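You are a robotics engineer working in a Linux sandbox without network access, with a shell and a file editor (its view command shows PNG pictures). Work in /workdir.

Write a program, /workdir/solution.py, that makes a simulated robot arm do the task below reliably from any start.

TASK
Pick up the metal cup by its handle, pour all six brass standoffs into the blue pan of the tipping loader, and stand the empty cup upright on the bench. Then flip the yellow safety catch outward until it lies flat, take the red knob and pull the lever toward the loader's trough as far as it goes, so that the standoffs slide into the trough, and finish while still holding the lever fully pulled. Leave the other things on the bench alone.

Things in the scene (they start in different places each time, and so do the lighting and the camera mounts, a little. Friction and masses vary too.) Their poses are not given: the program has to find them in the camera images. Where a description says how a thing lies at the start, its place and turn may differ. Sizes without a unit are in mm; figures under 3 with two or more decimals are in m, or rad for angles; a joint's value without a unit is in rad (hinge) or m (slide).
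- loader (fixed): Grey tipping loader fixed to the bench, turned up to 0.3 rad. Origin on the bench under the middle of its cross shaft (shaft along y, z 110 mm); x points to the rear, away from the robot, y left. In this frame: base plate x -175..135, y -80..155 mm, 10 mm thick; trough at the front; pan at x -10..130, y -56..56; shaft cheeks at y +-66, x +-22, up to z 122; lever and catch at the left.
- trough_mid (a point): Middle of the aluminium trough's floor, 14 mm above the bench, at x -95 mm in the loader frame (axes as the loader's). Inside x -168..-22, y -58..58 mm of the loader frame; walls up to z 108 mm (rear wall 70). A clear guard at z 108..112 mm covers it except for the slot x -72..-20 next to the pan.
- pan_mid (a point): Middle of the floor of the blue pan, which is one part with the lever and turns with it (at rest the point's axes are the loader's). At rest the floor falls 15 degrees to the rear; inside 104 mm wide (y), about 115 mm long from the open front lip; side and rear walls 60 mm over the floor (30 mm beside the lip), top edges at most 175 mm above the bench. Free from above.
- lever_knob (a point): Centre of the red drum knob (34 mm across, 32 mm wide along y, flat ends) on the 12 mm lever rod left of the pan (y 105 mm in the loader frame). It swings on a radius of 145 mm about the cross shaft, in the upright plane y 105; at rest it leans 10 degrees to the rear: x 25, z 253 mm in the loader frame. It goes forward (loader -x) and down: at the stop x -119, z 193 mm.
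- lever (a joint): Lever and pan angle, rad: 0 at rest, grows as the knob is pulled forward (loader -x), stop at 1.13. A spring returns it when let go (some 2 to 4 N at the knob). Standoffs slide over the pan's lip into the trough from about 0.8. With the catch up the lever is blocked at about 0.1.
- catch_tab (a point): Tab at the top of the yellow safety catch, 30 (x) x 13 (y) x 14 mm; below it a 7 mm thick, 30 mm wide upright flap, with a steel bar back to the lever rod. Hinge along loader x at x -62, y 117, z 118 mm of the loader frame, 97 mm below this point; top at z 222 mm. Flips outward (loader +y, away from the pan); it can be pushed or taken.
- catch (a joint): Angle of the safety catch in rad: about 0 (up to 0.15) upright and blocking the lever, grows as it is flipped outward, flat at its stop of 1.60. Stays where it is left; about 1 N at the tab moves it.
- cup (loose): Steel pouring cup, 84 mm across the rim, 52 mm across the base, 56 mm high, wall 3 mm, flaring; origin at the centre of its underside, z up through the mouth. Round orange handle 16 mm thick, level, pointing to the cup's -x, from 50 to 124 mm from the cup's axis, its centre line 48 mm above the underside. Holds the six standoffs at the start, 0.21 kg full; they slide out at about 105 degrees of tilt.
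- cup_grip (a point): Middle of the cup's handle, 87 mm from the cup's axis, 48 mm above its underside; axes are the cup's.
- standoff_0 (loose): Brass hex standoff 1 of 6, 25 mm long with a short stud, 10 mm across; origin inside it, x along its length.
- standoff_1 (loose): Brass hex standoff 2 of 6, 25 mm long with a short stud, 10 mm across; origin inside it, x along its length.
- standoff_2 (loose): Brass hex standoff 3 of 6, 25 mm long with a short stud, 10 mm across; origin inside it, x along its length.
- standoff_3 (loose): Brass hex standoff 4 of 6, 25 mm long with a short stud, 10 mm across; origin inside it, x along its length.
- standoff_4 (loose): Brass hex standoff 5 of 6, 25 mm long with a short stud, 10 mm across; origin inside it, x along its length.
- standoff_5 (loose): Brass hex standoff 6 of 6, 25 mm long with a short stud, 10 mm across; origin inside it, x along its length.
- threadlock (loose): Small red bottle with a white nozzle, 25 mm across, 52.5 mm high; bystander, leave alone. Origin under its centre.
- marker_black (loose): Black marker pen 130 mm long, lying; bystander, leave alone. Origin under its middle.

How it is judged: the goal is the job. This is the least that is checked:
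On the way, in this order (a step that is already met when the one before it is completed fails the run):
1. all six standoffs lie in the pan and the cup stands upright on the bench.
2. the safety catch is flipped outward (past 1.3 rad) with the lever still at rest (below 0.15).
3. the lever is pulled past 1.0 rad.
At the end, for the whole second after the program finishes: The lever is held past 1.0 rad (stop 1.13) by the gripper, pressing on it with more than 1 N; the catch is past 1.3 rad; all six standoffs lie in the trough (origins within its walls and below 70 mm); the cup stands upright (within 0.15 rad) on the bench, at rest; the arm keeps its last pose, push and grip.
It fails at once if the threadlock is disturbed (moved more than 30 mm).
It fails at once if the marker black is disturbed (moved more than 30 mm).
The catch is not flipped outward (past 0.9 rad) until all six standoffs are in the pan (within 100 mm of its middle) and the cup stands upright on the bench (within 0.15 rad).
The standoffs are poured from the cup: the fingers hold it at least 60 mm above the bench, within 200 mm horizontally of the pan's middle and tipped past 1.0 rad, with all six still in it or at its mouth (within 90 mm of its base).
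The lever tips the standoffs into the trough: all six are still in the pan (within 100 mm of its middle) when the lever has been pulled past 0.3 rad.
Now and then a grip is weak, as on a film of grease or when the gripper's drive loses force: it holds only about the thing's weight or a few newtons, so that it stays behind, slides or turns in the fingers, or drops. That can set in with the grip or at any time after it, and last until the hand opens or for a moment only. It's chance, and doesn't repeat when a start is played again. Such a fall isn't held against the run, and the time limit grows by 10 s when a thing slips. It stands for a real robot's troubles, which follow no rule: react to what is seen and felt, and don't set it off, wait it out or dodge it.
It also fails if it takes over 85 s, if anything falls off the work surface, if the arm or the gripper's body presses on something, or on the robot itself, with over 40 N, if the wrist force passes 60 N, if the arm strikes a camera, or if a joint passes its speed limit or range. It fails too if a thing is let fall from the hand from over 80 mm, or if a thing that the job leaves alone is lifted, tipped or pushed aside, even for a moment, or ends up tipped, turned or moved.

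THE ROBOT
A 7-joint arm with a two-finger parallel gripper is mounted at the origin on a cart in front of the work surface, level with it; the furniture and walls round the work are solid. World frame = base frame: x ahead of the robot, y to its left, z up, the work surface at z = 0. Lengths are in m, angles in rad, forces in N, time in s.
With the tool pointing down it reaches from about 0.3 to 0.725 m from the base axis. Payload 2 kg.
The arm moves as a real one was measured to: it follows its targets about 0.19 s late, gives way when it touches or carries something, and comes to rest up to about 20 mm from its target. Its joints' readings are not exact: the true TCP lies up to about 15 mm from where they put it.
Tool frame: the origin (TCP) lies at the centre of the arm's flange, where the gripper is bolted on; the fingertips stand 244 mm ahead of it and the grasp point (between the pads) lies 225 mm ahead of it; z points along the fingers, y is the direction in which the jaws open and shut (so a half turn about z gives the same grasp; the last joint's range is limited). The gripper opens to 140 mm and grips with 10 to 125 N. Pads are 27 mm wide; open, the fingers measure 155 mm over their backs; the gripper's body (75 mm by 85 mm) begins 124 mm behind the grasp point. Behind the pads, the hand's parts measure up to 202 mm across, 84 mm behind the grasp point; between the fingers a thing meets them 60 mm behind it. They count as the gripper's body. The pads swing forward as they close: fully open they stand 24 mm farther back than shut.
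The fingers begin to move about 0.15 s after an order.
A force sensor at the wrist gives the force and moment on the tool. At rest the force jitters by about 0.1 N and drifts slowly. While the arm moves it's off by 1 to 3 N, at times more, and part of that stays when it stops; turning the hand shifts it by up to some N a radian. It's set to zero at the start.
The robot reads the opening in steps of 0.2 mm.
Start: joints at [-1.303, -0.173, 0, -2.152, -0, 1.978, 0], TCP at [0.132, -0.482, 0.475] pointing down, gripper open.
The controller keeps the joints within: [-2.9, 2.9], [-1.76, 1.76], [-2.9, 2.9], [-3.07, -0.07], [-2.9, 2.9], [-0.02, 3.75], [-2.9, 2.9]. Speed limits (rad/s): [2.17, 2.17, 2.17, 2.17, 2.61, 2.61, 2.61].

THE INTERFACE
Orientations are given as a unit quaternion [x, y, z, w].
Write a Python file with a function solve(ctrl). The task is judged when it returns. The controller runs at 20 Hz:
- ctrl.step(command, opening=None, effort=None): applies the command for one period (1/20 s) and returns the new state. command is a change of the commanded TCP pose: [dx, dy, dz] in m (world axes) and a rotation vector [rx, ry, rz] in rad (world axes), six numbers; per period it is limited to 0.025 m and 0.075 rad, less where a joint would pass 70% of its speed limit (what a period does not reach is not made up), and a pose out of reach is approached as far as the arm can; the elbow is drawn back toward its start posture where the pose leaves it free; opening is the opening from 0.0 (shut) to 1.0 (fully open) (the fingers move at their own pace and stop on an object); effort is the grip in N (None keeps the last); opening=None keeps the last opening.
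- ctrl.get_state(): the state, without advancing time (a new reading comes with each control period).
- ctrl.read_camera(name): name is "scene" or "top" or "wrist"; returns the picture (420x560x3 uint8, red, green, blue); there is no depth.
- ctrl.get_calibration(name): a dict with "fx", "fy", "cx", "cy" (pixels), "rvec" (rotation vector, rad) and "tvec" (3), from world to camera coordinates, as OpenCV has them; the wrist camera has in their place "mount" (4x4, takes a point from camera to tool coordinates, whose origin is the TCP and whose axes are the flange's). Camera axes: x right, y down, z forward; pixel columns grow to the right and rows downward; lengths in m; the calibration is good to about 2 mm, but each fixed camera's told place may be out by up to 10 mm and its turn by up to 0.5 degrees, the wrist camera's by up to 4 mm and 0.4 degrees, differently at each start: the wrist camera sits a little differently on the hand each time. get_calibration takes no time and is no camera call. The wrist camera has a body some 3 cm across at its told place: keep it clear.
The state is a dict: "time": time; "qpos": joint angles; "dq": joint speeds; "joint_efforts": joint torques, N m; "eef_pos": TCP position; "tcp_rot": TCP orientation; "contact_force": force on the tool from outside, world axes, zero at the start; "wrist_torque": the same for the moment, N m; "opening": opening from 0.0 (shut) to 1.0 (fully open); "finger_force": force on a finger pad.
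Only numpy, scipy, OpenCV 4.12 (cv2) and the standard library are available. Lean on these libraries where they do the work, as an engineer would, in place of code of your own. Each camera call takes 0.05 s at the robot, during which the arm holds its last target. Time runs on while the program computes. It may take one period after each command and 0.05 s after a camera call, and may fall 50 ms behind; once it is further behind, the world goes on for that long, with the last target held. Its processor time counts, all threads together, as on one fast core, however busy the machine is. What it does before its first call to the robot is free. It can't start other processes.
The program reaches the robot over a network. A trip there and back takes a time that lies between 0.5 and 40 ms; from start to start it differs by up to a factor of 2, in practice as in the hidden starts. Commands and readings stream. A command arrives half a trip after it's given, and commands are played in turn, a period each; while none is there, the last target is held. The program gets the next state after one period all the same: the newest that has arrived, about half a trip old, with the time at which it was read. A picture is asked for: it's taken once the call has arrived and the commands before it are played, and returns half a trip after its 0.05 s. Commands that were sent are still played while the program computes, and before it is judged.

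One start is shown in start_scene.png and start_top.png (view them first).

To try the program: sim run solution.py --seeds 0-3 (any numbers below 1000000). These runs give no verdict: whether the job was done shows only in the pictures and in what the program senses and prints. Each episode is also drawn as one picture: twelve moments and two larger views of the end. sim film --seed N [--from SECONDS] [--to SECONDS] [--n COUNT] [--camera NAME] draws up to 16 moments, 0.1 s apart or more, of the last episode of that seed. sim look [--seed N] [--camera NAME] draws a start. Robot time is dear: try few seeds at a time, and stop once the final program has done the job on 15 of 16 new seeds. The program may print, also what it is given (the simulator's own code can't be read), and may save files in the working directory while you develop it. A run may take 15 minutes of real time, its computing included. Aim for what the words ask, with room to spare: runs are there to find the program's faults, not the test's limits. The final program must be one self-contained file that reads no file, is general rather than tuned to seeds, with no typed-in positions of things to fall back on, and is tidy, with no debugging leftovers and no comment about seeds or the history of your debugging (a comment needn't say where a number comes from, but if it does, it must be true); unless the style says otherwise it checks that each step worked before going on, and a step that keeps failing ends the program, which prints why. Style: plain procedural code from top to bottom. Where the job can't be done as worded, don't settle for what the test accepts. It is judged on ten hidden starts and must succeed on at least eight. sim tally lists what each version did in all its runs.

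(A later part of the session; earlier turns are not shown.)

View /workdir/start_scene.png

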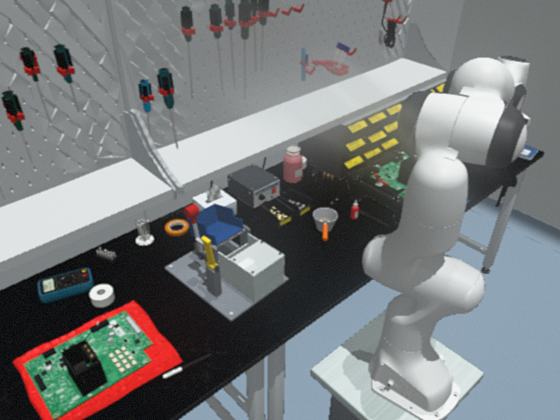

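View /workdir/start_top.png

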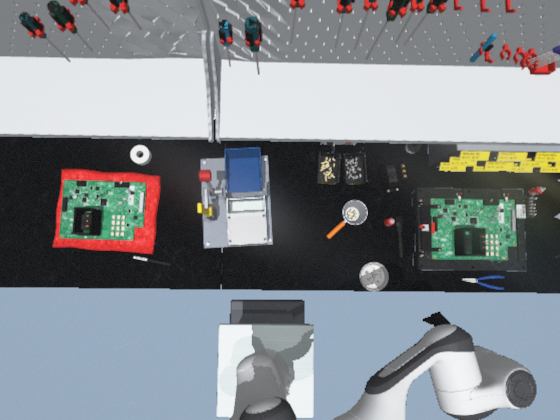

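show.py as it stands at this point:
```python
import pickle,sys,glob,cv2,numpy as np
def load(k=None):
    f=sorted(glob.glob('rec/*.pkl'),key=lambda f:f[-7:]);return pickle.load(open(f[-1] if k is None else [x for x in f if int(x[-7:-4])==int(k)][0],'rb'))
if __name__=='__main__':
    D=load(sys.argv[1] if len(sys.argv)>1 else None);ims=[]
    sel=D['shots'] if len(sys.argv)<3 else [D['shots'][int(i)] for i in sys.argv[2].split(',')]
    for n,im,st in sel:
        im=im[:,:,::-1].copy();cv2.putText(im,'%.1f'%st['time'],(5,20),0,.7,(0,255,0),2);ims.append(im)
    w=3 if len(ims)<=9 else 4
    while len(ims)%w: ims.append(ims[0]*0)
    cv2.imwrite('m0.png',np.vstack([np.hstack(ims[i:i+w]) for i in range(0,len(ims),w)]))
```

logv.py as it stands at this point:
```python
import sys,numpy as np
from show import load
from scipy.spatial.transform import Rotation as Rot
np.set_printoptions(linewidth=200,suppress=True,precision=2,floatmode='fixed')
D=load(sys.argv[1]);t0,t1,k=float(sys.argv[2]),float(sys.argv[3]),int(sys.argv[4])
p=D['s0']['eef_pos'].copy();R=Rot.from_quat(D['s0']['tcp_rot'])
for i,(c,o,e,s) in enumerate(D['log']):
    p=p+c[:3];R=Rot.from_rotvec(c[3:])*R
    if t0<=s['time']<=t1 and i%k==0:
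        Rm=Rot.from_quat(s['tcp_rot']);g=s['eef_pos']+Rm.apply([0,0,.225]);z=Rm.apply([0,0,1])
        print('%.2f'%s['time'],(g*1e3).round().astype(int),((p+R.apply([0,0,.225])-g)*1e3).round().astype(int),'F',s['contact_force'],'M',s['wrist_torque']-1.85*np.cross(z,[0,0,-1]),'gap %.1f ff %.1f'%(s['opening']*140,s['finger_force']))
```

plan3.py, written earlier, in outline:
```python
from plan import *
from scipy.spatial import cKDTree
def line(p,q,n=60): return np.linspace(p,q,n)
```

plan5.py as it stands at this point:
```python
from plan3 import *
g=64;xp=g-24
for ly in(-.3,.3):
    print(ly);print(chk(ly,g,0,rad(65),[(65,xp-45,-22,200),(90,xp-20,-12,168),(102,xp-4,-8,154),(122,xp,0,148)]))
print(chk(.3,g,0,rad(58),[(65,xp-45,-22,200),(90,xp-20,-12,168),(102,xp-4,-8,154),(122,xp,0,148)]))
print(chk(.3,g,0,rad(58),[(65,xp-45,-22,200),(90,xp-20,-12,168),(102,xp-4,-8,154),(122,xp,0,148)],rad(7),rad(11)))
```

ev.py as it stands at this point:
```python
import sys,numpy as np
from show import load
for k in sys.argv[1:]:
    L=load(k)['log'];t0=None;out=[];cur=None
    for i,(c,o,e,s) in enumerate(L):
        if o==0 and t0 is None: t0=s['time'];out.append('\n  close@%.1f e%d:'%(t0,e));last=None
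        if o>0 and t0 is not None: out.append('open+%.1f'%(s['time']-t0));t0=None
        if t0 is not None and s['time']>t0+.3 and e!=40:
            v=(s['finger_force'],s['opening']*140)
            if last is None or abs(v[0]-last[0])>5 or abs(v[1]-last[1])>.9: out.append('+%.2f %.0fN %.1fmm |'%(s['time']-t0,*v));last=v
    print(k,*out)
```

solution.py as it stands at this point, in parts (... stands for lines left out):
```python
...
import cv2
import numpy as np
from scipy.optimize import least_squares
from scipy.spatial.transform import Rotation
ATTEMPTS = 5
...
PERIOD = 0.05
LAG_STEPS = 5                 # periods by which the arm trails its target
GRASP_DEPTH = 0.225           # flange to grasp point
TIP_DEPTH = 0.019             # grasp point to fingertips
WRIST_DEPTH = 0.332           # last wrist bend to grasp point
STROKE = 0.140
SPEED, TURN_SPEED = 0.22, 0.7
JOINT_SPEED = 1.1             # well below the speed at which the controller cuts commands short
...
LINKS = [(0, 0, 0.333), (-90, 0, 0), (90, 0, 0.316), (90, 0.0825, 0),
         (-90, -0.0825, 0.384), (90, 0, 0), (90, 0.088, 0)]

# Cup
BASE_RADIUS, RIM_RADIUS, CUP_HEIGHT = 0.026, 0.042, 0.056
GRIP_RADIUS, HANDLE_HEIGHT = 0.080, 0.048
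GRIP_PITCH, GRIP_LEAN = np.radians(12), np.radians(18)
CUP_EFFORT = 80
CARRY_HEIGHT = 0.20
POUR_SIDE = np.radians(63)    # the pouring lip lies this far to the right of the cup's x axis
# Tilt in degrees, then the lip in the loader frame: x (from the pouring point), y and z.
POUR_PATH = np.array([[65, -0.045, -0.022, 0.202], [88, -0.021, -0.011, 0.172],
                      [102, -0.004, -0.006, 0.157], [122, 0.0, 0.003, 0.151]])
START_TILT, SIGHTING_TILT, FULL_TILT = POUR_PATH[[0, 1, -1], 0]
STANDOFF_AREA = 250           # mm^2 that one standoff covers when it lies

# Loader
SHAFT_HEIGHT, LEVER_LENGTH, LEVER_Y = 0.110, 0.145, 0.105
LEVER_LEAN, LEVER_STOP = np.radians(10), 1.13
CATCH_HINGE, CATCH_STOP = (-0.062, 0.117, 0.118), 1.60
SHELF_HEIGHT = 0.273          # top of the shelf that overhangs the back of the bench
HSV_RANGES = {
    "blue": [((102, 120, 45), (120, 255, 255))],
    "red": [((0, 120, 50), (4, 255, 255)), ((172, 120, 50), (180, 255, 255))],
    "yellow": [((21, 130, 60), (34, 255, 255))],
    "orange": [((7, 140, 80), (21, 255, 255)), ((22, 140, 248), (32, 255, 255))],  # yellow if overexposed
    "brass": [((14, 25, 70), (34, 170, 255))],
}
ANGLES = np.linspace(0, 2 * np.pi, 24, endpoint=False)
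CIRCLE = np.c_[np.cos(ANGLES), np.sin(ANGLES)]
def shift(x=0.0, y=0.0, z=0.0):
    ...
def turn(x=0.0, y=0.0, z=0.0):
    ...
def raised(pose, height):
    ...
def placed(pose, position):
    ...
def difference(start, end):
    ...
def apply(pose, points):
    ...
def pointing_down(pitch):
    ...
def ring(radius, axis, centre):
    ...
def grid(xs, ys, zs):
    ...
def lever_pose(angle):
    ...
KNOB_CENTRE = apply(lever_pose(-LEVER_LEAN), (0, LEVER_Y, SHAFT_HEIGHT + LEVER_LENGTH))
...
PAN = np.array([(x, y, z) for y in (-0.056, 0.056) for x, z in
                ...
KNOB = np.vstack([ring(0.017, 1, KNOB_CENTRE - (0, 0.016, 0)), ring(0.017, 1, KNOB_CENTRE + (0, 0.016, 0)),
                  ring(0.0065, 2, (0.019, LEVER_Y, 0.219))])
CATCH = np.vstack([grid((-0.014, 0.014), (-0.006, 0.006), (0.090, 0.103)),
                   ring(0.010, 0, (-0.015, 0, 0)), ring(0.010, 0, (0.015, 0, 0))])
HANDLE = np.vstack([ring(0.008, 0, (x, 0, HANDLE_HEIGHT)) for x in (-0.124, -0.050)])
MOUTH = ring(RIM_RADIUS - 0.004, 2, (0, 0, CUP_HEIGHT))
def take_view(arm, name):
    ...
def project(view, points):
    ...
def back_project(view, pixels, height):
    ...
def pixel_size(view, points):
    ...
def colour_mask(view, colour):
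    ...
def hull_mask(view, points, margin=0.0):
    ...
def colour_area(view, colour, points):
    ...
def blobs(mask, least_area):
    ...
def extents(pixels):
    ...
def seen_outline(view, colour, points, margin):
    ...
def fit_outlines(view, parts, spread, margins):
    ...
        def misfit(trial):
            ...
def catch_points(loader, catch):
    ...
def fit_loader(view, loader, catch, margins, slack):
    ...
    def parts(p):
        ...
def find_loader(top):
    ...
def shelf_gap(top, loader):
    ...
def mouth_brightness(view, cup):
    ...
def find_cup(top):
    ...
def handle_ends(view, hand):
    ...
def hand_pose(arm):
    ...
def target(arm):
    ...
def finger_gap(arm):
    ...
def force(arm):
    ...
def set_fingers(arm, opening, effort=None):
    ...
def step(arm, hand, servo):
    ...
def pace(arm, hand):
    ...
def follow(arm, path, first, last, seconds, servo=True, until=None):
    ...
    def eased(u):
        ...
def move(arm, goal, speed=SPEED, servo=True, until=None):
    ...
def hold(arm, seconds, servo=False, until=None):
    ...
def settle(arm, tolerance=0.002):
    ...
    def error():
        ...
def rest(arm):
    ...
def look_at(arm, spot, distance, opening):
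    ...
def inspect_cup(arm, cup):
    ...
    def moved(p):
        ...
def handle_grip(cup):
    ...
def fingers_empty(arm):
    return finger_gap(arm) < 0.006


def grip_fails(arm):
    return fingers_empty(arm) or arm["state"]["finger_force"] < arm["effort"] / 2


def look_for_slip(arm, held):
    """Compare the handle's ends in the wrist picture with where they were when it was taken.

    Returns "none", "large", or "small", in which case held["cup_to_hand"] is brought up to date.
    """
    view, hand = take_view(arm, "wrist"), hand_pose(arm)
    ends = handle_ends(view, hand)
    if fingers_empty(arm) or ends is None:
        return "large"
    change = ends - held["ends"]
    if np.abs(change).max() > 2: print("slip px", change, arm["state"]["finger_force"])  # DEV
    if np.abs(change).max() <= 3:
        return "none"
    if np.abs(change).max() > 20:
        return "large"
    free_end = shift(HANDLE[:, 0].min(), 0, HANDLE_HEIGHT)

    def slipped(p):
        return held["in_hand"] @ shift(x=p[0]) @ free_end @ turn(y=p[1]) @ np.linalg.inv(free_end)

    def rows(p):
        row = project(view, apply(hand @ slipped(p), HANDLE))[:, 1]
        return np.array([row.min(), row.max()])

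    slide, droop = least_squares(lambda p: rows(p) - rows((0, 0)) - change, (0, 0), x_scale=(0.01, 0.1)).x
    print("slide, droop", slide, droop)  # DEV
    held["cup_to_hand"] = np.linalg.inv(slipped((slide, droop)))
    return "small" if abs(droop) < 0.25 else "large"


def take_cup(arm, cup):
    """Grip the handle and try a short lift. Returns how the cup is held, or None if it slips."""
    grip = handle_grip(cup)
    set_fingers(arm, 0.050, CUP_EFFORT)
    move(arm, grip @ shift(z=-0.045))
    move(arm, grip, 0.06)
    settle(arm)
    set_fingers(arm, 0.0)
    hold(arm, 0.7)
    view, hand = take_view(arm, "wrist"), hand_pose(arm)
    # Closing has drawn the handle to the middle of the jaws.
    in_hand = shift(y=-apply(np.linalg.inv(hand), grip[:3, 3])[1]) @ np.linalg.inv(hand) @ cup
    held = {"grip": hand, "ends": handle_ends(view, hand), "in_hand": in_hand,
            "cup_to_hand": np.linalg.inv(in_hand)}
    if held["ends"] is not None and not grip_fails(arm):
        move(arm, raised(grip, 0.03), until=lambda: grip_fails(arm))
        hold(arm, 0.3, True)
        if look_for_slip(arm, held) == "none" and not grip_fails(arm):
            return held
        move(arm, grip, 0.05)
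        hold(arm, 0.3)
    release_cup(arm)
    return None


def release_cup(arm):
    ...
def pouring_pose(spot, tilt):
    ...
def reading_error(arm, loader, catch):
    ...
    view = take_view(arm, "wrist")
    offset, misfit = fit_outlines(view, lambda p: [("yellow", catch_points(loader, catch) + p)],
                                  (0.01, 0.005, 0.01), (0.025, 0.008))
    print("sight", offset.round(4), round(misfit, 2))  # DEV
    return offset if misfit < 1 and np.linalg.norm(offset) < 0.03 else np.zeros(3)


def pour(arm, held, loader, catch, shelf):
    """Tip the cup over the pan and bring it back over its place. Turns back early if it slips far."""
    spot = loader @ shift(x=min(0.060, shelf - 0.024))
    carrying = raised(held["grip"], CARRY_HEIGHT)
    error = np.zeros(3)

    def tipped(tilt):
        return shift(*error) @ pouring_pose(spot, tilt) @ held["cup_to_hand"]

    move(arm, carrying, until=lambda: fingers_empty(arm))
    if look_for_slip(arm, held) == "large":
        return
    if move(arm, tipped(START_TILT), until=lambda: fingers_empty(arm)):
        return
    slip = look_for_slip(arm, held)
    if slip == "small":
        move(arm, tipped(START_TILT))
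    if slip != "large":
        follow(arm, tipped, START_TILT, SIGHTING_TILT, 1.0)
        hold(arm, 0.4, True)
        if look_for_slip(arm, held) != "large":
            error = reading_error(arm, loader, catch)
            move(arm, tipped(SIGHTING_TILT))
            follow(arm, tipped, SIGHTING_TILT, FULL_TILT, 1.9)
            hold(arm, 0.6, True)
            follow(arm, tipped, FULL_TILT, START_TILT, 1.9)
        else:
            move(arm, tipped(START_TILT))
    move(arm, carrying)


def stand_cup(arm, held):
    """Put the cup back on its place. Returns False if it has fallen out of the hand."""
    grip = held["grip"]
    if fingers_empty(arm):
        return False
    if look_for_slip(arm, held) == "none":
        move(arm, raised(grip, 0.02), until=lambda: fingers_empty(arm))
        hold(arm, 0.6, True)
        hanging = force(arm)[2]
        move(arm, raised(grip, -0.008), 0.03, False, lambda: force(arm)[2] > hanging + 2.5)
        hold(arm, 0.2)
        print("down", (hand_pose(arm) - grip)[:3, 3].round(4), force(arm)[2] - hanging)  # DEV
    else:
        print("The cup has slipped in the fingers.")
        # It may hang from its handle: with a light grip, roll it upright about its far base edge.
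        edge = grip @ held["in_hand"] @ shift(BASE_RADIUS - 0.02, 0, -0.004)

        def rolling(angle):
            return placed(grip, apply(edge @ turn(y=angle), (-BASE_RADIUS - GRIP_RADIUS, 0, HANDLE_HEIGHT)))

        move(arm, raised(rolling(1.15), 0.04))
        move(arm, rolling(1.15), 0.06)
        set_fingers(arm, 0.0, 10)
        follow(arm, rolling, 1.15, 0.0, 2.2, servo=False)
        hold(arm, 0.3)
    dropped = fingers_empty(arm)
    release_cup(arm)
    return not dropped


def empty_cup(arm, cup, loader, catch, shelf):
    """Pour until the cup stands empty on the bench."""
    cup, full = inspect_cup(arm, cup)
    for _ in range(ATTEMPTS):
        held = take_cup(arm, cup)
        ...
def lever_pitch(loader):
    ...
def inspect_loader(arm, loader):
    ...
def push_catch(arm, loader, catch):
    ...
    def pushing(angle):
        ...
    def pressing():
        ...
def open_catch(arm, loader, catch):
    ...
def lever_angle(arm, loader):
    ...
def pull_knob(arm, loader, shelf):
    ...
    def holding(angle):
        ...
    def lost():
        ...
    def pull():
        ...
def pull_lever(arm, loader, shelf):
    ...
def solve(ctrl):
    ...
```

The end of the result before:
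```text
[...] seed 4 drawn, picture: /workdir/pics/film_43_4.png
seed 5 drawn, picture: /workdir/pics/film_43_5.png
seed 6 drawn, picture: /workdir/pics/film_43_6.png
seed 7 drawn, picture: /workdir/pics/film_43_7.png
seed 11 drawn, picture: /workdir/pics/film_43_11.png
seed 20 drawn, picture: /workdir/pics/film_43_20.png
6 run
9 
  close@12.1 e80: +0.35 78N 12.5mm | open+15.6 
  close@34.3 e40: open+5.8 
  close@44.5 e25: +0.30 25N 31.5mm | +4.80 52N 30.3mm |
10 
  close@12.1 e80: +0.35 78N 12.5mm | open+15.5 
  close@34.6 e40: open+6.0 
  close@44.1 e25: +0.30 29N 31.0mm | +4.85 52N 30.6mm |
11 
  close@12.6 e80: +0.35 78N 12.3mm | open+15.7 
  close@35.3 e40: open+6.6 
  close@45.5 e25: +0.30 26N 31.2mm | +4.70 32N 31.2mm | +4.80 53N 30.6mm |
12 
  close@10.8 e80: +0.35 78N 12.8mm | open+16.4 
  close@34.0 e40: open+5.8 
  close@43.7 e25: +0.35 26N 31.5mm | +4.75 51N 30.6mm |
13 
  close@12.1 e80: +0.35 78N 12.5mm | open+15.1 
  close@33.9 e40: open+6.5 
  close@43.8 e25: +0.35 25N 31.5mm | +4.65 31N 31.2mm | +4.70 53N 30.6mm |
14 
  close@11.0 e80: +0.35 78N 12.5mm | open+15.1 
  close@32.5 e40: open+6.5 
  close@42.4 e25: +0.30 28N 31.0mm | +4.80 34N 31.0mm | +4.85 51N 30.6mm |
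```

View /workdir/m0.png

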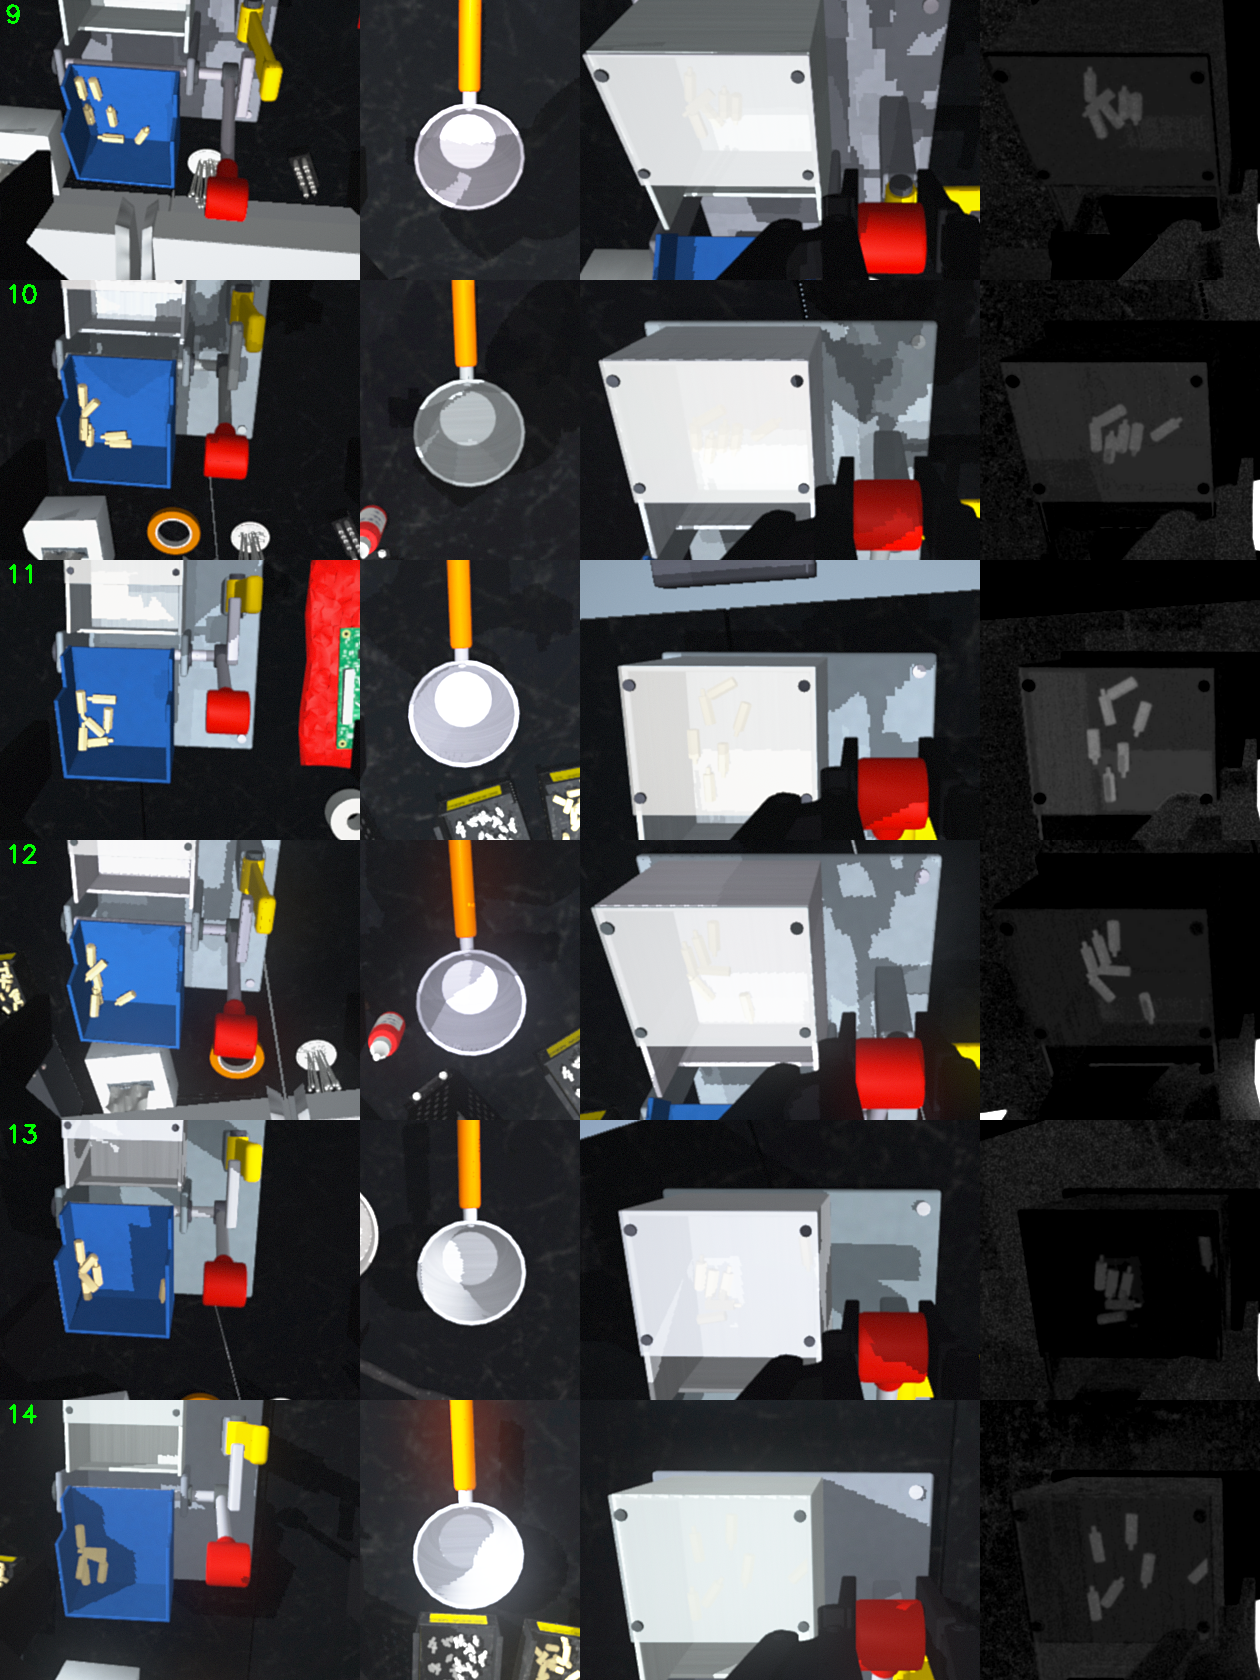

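```bash
cd /workdir; cat > pk.py <<'E'
import sys,numpy as np
from show import load
for k in sys.argv[1:]:
    L=load(k)['log'];t=np.array([l[3]['time'] for l in L]);F=np.array([l[3]['contact_force'] for l in L])
    from scipy.ndimage import median_filter
    d=np.linalg.norm(F-median_filter(F,(81,1)),axis=1)
    print(k,[(round(float(t[i]),1),int(d[i])) for i in range(len(t)) if d[i]>5 and d[i]==d[max(0,i-15):i+15].max()])
E
python3 pk.py 5 7 9 10 11 12 13 14; python3 logv.py 12 24.5 28 2 | cut -c1-120; python3 logv.py 12 10.5 11.8 1 | cut -c1-120
cat > plan5.py <<'E'
from plan3 import *
g=64;xp=g-14
for ly in(0,.3):
    print(ly);print(chk(ly,g,0,rad(63),[(65,xp-55,-22,202),(88,xp-31,-13,170),(95,xp-18,-12,159),(102,xp-4,-8,153),(122,xp,3,150)]))
E
python3 plan5.py
```

```text
5 [(10.0, 8), (24.5, 6), (34.9, 6)]
7 [(74.0, 9), (78.5, 5)]
9 [(27.6, 7), (38.7, 7)]
10 [(27.4, 8)]
11 [(28.0, 8), (40.5, 5), (45.8, 5), (47.8, 5), (50.3, 6)]
12 [(11.6, 6), (24.6, 30), (27.1, 5), (38.4, 8), (48.4, 8)]
13 [(38.9, 7), (44.0, 18), (46.2, 5)]
14 [(25.9, 8), (42.7, 5), (44.0, 5), (47.2, 7)]
24.54 [ 536 -360  138] [ 31 -21 -28] F [-14.99  12.68  16.90] M [ 1.97  4.47 -1.58] gap 12.5 ff 81.7
24.64 [ 536 -360  136] [ 34 -22 -30] F [-17.19  14.57  20.45] M [ 2.02  5.05 -1.85] gap 12.8 ff 76.5
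24.74 [ 535 -359  133] [ 33 -22 -27] F [-15.42  12.31  16.84] M [ 1.66  4.56 -1.74] gap 12.8 ff 76.4
24.84 [ 533 -360  129] [ 32 -20 -23] F [-13.56  10.95  16.30] M [ 1.47  4.08 -1.60] gap 12.8 ff 76.6
24.94 [ 531 -360  125] [ 30 -17 -19] F [-13.82  10.59  14.95] M [ 1.49  4.05 -1.54] gap 12.8 ff 76.8
25.04 [ 530 -361  122] [ 27 -14 -17] F [-13.05  10.22  13.47] M [ 1.56  3.89 -1.52] gap 12.8 ff 77.1
25.14 [ 530 -361  121] [ 22 -11 -16] F [-12.40   9.91  13.87] M [ 1.28  3.75 -1.47] gap 12.8 ff 77.1
25.24 [ 529 -361  119] [ 16  -7 -16] F [-11.45   8.56  12.68] M [ 1.06  3.33 -1.36] gap 12.8 ff 77.2
25.34 [ 528 -361  115] [ 11  -3 -14] F [-10.72   7.53  12.43] M [ 0.74  3.04 -1.28] gap 12.8 ff 77.5
25.44 [ 527 -361  111] [  5   1 -13] F [-8.22  5.81 10.51] M [ 0.38  2.30 -1.03] gap 12.8 ff 77.5
25.54 [ 526 -361  108] [ -1   5 -13] F [-6.41  4.00 10.54] M [-0.15  1.63 -0.86] gap 12.8 ff 77.6
25.64 [ 525 -361  105] [ -7   8 -15] F [-3.81  2.58  9.23] M [-0.64  0.86 -0.63] gap 12.8 ff 77.5
25.74 [ 524 -360  103] [-13  12 -18] F [-1.92  0.50  9.07] M [-1.16  0.11 -0.41] gap 12.8 ff 77.4
25.84 [ 522 -359   99] [-17  14 -19] F [ 2.20 -1.13  1.72] M [ 0.02 -0.26  0.21] gap 12.8 ff 76.2
25.94 [ 514 -352   86] [-15  10 -13] F [ 1.54 -0.41 -1.21] M [0.31 0.09 0.01] gap 12.8 ff 76.1
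26.04 [ 505 -345   74] [-11   6  -6] F [ 1.70  0.03 -1.40] M [0.36 0.12 0.00] gap 12.8 ff 76.1
26.14 [ 499 -340   65] [-9  4 -3] F [ 1.33  0.74 -1.35] M [0.35 0.10 0.01] gap 12.8 ff 76.1
26.24 [ 494 -337   58] [-7  3 -2] F [ 1.13  0.15 -1.32] M [0.31 0.08 0.01] gap 12.8 ff 76.1
26.34 [ 489 -335   52] [-6  3 -2] F [ 0.54  0.28 -1.78] M [0.30 0.08 0.01] gap 12.8 ff 76.1
26.44 [ 485 -333   48] [-4  3 -2] F [ 0.91 -0.16 -1.14] M [0.29 0.09 0.01] gap 12.8 ff 76.1
26.54 [ 482 -331   43] [-3  2 -1] F [ 0.84 -0.20 -1.24] M [0.28 0.08 0.01] gap 12.8 ff 76.1
26.64 [ 479 -330   40] [-1  1  0] F [ 0.91 -0.05 -1.16] M [0.30 0.10 0.01] gap 12.8 ff 76.1
26.74 [ 478 -329   38] [0 1 0] F [-1.05  1.94  4.61] M [ 0.14  0.43 -0.15] gap 12.8 ff 76.8
26.84 [ 477 -329   38] [0 1 0] F [-1.20  1.74  5.08] M [ 0.02  0.45 -0.18] gap 12.8 ff 76.8
26.94 [ 477 -329   37] [0 0 0] F [-1.23  1.94  5.14] M [ 0.02  0.46 -0.19] gap 12.8 ff 76.8
27.04 [ 477 -329   37] [0 0 0] F [-1.24  1.93  5.15] M [ 0.05  0.46 -0.19] gap 12.8 ff 76.8
27.14 [ 477 -329   37] [0 0 0] F [-1.34  2.21  5.36] M [ 0.07  0.47 -0.18] gap 12.8 ff 76.8
27.24 [ 477 -329   37] [0 0 0] F [-1.26  1.96  5.18] M [ 0.08  0.46 -0.18] gap 12.8 ff 76.8
27.34 [ 478 -329   37] [0 0 0] F [1.33 0.20 0.74] M [ 0.07 -0.05  0.02] gap 31.0 ff 0.0
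27.44 [ 477 -329   37] [0 0 1] F [0.88 0.24 0.61] M [ 0.07 -0.03  0.01] gap 49.7 ff 0.0
27.54 [ 476 -329   36] [1 0 2] F [1.08 0.12 0.78] M [ 0.07 -0.03  0.02] gap 49.9 ff 0.0
27.64 [ 476 -329   36] [1 0 2] F [1.09 0.09 0.64] M [ 0.07 -0.03  0.01] gap 49.9 ff 0.0
27.74 [ 476 -329   36] [-16  13  14] F [1.13 0.17 0.60] M [ 0.07 -0.04  0.01] gap 49.9 ff 0.0
27.84 [ 476 -328   36] [-17  18  26] F [ 2.40 -1.43  0.58] M [-0.05 -0.20  0.07] gap 49.9 ff 0.0
27.94 [ 471 -323   39] [-11  17  38] F [ 0.68 -0.44 -0.72] M [ 0.12  0.04 -0.01] gap 49.9 ff 0.0
10.50 [ 469 -320   42] [ 12 -12   7] F [ 0.40 -0.11 -0.10] M [ 0.12  0.03 -0.01] gap 49.9 ff 0.0
10.55 [ 471 -321   42] [ 11 -12   8] F [ 0.81  0.18 -0.05] M [ 0.12 -0.01  0.01] gap 49.9 ff 0.0
10.60 [ 473 -322   43] [  9 -11   7] F [ 1.06 -0.02 -0.12] M [ 0.09 -0.03  0.00] gap 49.9 ff 0.0
10.65 [ 475 -323   45] [ 7 -9  5] F [ 0.86 -0.30  0.34] M [ 0.06 -0.03  0.01] gap 49.9 ff 0.0
10.70 [ 477 -324   47] [ 4 -8  3] F [ 1.39 -0.17  0.51] M [ 0.05 -0.07  0.02] gap 49.9 ff 0.0
10.75 [ 478 -325   48] [ 3 -7  2] F [ 1.16 -0.26  0.28] M [ 0.03 -0.08  0.03] gap 49.9 ff 0.0
10.80 [ 479 -325   48] [ 2 -7  1] F [ 1.33 -0.36  0.65] M [ 0.04 -0.08  0.03] gap 49.9 ff 0.0
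10.85 [ 478 -325   48] [ 2 -7  1] F [0.65 0.26 0.10] M [ 0.08 -0.00  0.00] gap 49.9 ff 0.0
10.90 [ 478 -326   48] [ 2 -6  1] F [0.82 0.16 0.48] M [ 0.07 -0.05  0.02] gap 44.0 ff 0.0
10.95 [ 478 -326   48] [ 2 -6  1] F [0.94 0.24 0.33] M [ 0.09 -0.02  0.00] gap 31.9 ff 0.0
11.00 [ 478 -326   48] [ 2 -6  1] F [1.12 0.20 0.23] M [ 0.08 -0.03 -0.00] gap 19.4 ff 0.0
11.05 [ 478 -326   48] [ 2 -6  1] F [-1.45  2.39  5.34] M [ 0.21  0.74 -0.29] gap 12.8 ff 77.9
11.10 [ 478 -326   48] [ 2 -6  1] F [-1.79  2.54  4.76] M [ 0.23  0.73 -0.26] gap 12.8 ff 77.9
11.15 [ 478 -326   48] [ 2 -6  1] F [-1.79  2.48  4.91] M [ 0.22  0.74 -0.26] gap 12.8 ff 77.9
11.20 [ 478 -326   48] [ 2 -6  1] F [-1.70  2.53  4.87] M [ 0.23  0.74 -0.26] gap 12.8 ff 77.9
11.25 [ 478 -326   48] [ 2 -6  1] F [-1.58  2.53  4.90] M [ 0.23  0.73 -0.26] gap 12.8 ff 77.9
11.30 [ 478 -326   48] [ 2 -6  1] F [-1.90  2.50  5.01] M [ 0.24  0.74 -0.26] gap 12.8 ff 77.9
11.35 [ 478 -326   48] [ 2 -6  1] F [-1.77  2.43  4.86] M [ 0.24  0.75 -0.27] gap 12.8 ff 77.9
11.40 [ 478 -326   48] [ 2 -6  1] F [-1.73  2.61  4.98] M [ 0.25  0.74 -0.26] gap 12.8 ff 77.9
11.52 [ 478 -326   48] [ 0 -4  0] F [-1.73  2.80  5.02] M [ 0.28  0.75 -0.25] gap 12.8 ff 77.9
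11.57 [ 478 -326   48] [ 0 -4  4] F [-1.79  2.57  5.10] M [ 0.28  0.74 -0.26] gap 12.8 ff 77.9
11.62 [ 478 -326   48] [ 0 -4  8] F [-1.79  2.67  4.96] M [ 0.28  0.74 -0.26] gap 12.8 ff 77.9
11.67 [ 478 -326   48] [ 0 -4 14] F [-1.42  2.67  4.32] M [ 0.28  0.66 -0.22] gap 12.8 ff 77.9
11.72 [ 478 -326   49] [ 0 -4 19] F [0.91 1.08 0.73] M [0.29 0.10 0.01] gap 12.8 ff 77.9
11.77 [ 478 -326   49] [-1 -4 24] F [ 1.44  0.32 -1.50] M [ 0.40 -0.01  0.08] gap 12.8 ff 77.9
0
[[ 65.   42.4  33.3  77.1  27.5 119.7  79.7 130.1 120.3]
 [ 70.   37.5  34.   74.4  23.1 114.4  81.3 126.4 115.1]
 [ 75.   32.6  35.7  71.9  19.6 109.1  80.3 122.3 109.9]
 [ 80.   27.9  38.2  69.5  17.  103.8  80.2 117.8 103.5]
 [ 85.   23.4  41.5  67.3  15.3  98.5  81.  113.   91.6]
 [ 90.   18.3  45.7  63.9  14.4  92.6  82.5 103.6  77.4]
 [ 95.   13.7  51.3  61.1  14.5  78.1  85.2  87.7  61.6]
 [100.   12.   54.8  62.9  14.1  65.4  86.9  74.5  48.2]
 [105.   13.6  57.7  63.8  16.   57.   90.6  64.2  43.2]
 [110.   16.6  59.8  63.7  15.4  51.4  95.   56.   42.2]
 [115.   19.2  60.8  63.6  13.6  45.7  99.5  47.8  41.9]
 [120.   21.4  62.   63.3  12.4  40.1 104.   39.6  42.4]]
0.3
[[ 65.   36.9  33.3  77.9  20.9 107.8  60.1 128.7 113.6]
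 [ 70.   32.1  34.3  75.2  17.5 102.8  59.5 124.6 109.2]
 [ 75.   27.6  35.8  72.6  14.8  97.7  59.8 120.4 104.8]
 [ 80.   23.4  37.8  70.3  13.   92.5  60.9 116.1  99.4]
 [ 85.   19.7  40.2  68.4  12.4  87.3  62.9 111.7  88.9]
 [ 90.   16.1  43.7  64.2  12.3  81.2  65.2  98.7  75. ]
 [ 95.   13.5  48.7  61.6  13.1  74.2  67.4  83.2  59.6]
 [100.   14.   51.4  63.4  13.9  69.7  68.1  70.6  47.4]
 [105.   16.4  53.5  64.1  16.   64.2  71.8  59.6  43.4]
 [110.   18.8  54.7  63.8  15.8  59.8  77.2  49.8  43.2]
 [115.   20.7  56.1  63.5  14.3  55.2  82.5  39.7  43.8]
 [120.   22.3  57.4  63.   13.4  51.   87.3  29.3  45.2]]
```

```bash
cd /workdir; cat > ed.py <<'E'
import re
s=open('solution.py').read()
def rep(a,b):
    global s
    assert s.count(a)==1,a
    s=s.replace(a,b)
def repfn(name,new):
    global s
    m=re.search(r'^def %s\(.*?(?=\n\n\n)'%name,s,re.S|re.M);s=s[:m.start()]+new.strip('\n')+s[m.end():]
def save(): open('solution.py','w').write(s)
E
python3 - <<'E'
from ed import *
rep('''[[65, -0.045, -0.022, 0.202], [88, -0.021, -0.011, 0.172],
                      [102, -0.004, -0.006, 0.157], [122, 0.0, 0.003, 0.151]]''','''[[65, -0.055, -0.022, 0.202], [88, -0.031, -0.013, 0.171], [95, -0.018, -0.011, 0.161],
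                      [102, -0.004, -0.007, 0.155], [122, 0.0, 0.003, 0.150]]''')
rep('min(0.060, shelf - 0.024)','min(0.064, shelf - 0.014)')
rep('CARRY_HEIGHT = 0.20\n','CARRY_HEIGHT = 0.20\nHANGING_DROOP = 1.25           # how far a cup that is free to turn in the fingers droops\n')
repfn('look_for_slip','''
def slipped_cup(held, slide, droop):
    """The cup's pose in the hand after sliding outward and drooping about the pads."""
    pads = shift(-GRIP_RADIUS, 0, HANDLE_HEIGHT)
    return held["cup"] @ pads @ turn(y=droop) @ shift(x=slide) @ np.linalg.inv(pads)


def measure_slip(arm, held):
    """Slide and droop of the cup since it was taken, from the handle's ends in the wrist picture."""
    view, hand = take_view(arm, "wrist"), hand_pose(arm)
    ends = handle_ends(view, hand)
    if ends is None:
        return 0.0, HANGING_DROOP
    change = ends - held["ends"]
    if np.abs(change).max() <= 3:
        return 0.0, 0.0

    def rows(slip):
        row = project(view, apply(hand @ slipped_cup(held, *slip), HANDLE))[:, 1]
        return np.array([row.min(), row.max()])

    def misfit(slip):
        return np.r_[rows(slip) - rows((0, 0)) - change, slip[0] / 0.01]

    fits = [least_squares(misfit, (0, droop), x_scale=(0.01, 0.1)) for droop in (0.0, HANGING_DROOP)]
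    slide, droop = min(fits, key=lambda fit: fit.cost).x
    print("slip px", change, arm["state"]["finger_force"], [(f.x.round(3), round(f.cost, 1)) for f in fits])  # DEV
    return slide, min(droop, HANGING_DROOP)


def fit_to_pour(arm, held):
    """Bring held["slip"] up to date. True if the cup is still held well enough to pour from."""
    slide, droop = held["slip"] = measure_slip(arm, held)
    return not fingers_empty(arm) and abs(slide) < 0.012 and abs(droop) < 0.25
''')
rep('''    held = {"grip": hand, "ends": handle_ends(view, hand), "in_hand": in_hand,
            "cup_to_hand": np.linalg.inv(in_hand)}''','''    held = {"grip": hand, "cup": in_hand, "ends": handle_ends(view, hand), "slip": (0.0, 0.0)}''')
rep('look_for_slip(arm, held) == "none" and not grip_fails(arm)','not any(measure_slip(arm, held)) and not grip_fails(arm)')
repfn('pour','''
def pour(arm, held, loader, catch, shelf):
    """Tip the cup over the pan and bring it back over its place. Turns back early if it slips far."""
    spot = loader @ shift(x=min(0.064, shelf - 0.014))
    carrying = raised(held["grip"], CARRY_HEIGHT)
    error = np.zeros(3)

    def tipped(tilt):
        return shift(*error) @ pouring_pose(spot, tilt) @ np.linalg.inv(slipped_cup(held, *held["slip"]))

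    move(arm, carrying, until=lambda: fingers_empty(arm))
    if not fit_to_pour(arm, held) or move(arm, tipped(START_TILT), until=lambda: fingers_empty(arm)):
        return
    way_back = target(arm)
    if fit_to_pour(arm, held):
        if any(held["slip"]):
            move(arm, tipped(START_TILT))
        follow(arm, tipped, START_TILT, SIGHTING_TILT, 1.0)
        hold(arm, 0.4, True)
        if fit_to_pour(arm, held):
            error = reading_error(arm, loader, catch)
            move(arm, tipped(SIGHTING_TILT))
            follow(arm, tipped, SIGHTING_TILT, FULL_TILT, 2.0)
            hold(arm, 0.6, True)
            follow(arm, tipped, FULL_TILT, START_TILT, 1.9)
        else:
            move(arm, way_back)
    move(arm, carrying)
''')
repfn('stand_cup','''
def stand_cup(arm, held):
    """Put the cup back on its place. Returns False if it has fallen out of the hand.

    A cup that droops lands on the far edge of its base and is rolled upright about that edge.
    """
    if fingers_empty(arm):
        return False
    slide, droop = measure_slip(arm, held)
    if slide or droop:
        print(f"The cup has slipped: it droops by {droop:.2f} rad.")
    edge = held["grip"] @ held["cup"] @ shift(x=BASE_RADIUS - 0.04 * np.sin(droop))

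    def leaning(angle):
        pads = (-BASE_RADIUS - GRIP_RADIUS - slide, 0, HANDLE_HEIGHT)
        return placed(held["grip"], apply(edge @ turn(y=angle), pads))

    move(arm, raised(leaning(droop), 0.02 + 0.02 * abs(droop)), until=lambda: fingers_empty(arm))
    hold(arm, 0.6, True)
    hanging = force(arm)
    move(arm, raised(leaning(droop), -0.008), 0.03, False, lambda: force(arm)[2] > hanging[2] + 2.5)
    if droop > 0.25:
        follow(arm, lambda angle: raised(leaning(angle), -0.005), droop, 0.0, 2 * droop, False,
               lambda: np.linalg.norm(force(arm) - hanging) > 8)
    hold(arm, 0.2)
    print("down", (hand_pose(arm) - held["grip"])[:3, 3].round(4), force(arm) - hanging)  # DEV
    dropped = fingers_empty(arm)
    release_cup(arm)
    return not dropped
''')
save()
E
cat > inj.py <<'E'

_s2=solve
def solve(ctrl):
    # test only: loosen the first grip on the cup to a set finger force, DELAY s after closing, until the hand opens
    DELAY,LEVEL=@D@,@L@
    st={'t':None,'done':False,'o':None}
    class W:
        def step(s,c,o=None,e=None):
            x=ctrl.get_state();t=x['time']
            if not st['done']:
                if o==0 and e==80:
                    if st['t'] is None: st['t']=t
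                    if t>st['t']+DELAY:
                        if st['o'] is None: st['o']=LEVEL/140
                        o=st['o']
                elif st['t'] is not None: st['done']=True
            return ctrl.step(c,o,e)
        def get_state(s): return ctrl.get_state()
        def get_calibration(s,n): return ctrl.get_calibration(n)
        def read_camera(s,n): return ctrl.read_camera(n)
    _s2(W())
E
(cat solution.py wrap.py; sed 's/@D@/2.2/;s/@L@/15.5/' inj.py) > dev.py; sim run dev.py --seeds 5;  python3 ev.py 15
```

```text
seed 5: ran (28.05 s)
  peaks (forces smoothed over 0.04 s; joint_speed as a share of its limit): {'wrist_N': 8.0, 'joint_speed': 0.49}
  printed:
    0.1 top [0.649 0.124] -0.05 0.062 [ 0.476 -0.249] 0.31
    5.2 loader [0.6573 0.1217 0.0079] 0.12 0.47 0
    8.9 cup [ 0.4788 -0.261   0.0006] [-0.0008 -0.0123  0.0006 -0.021 ] 0.26 121.0 442
    16.6 slip px [ 46. -67.] 9.422847926616669 [(array([-0.044,  0.985]), np.float64(243.8)), (array([0.086, 1.293]), np.float64(41.4))]
    18.8 slip px [ 45. -68.] 9.192316085100174 [(array([-0.045,  0.982]), np.float64(263.2)), (array([0.087, 1.298]), np.float64(42.9))]
    18.8 The cup has slipped: it droops by 1.25 rad.
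    23.7 down [-0.1007 -0.033   0.0463] [-4.63505802  0.73629107  5.96204237]
    26.7 cup [ 0.2363 -0.3527 -0.7779] [-0.2586 -0.0187 -0.7785 -0.1838] 2.52 111.4 0
    26.7 Stopped: the cup does not stand upright on the bench.
    rec 98556300_015
seed 5 drawn, picture: /workdir/pics/film_44_5.png
1 run
15 
  close@12.1 e80: +0.35 78N 12.5mm | +2.40 9N 15.5mm | open+11.7
```

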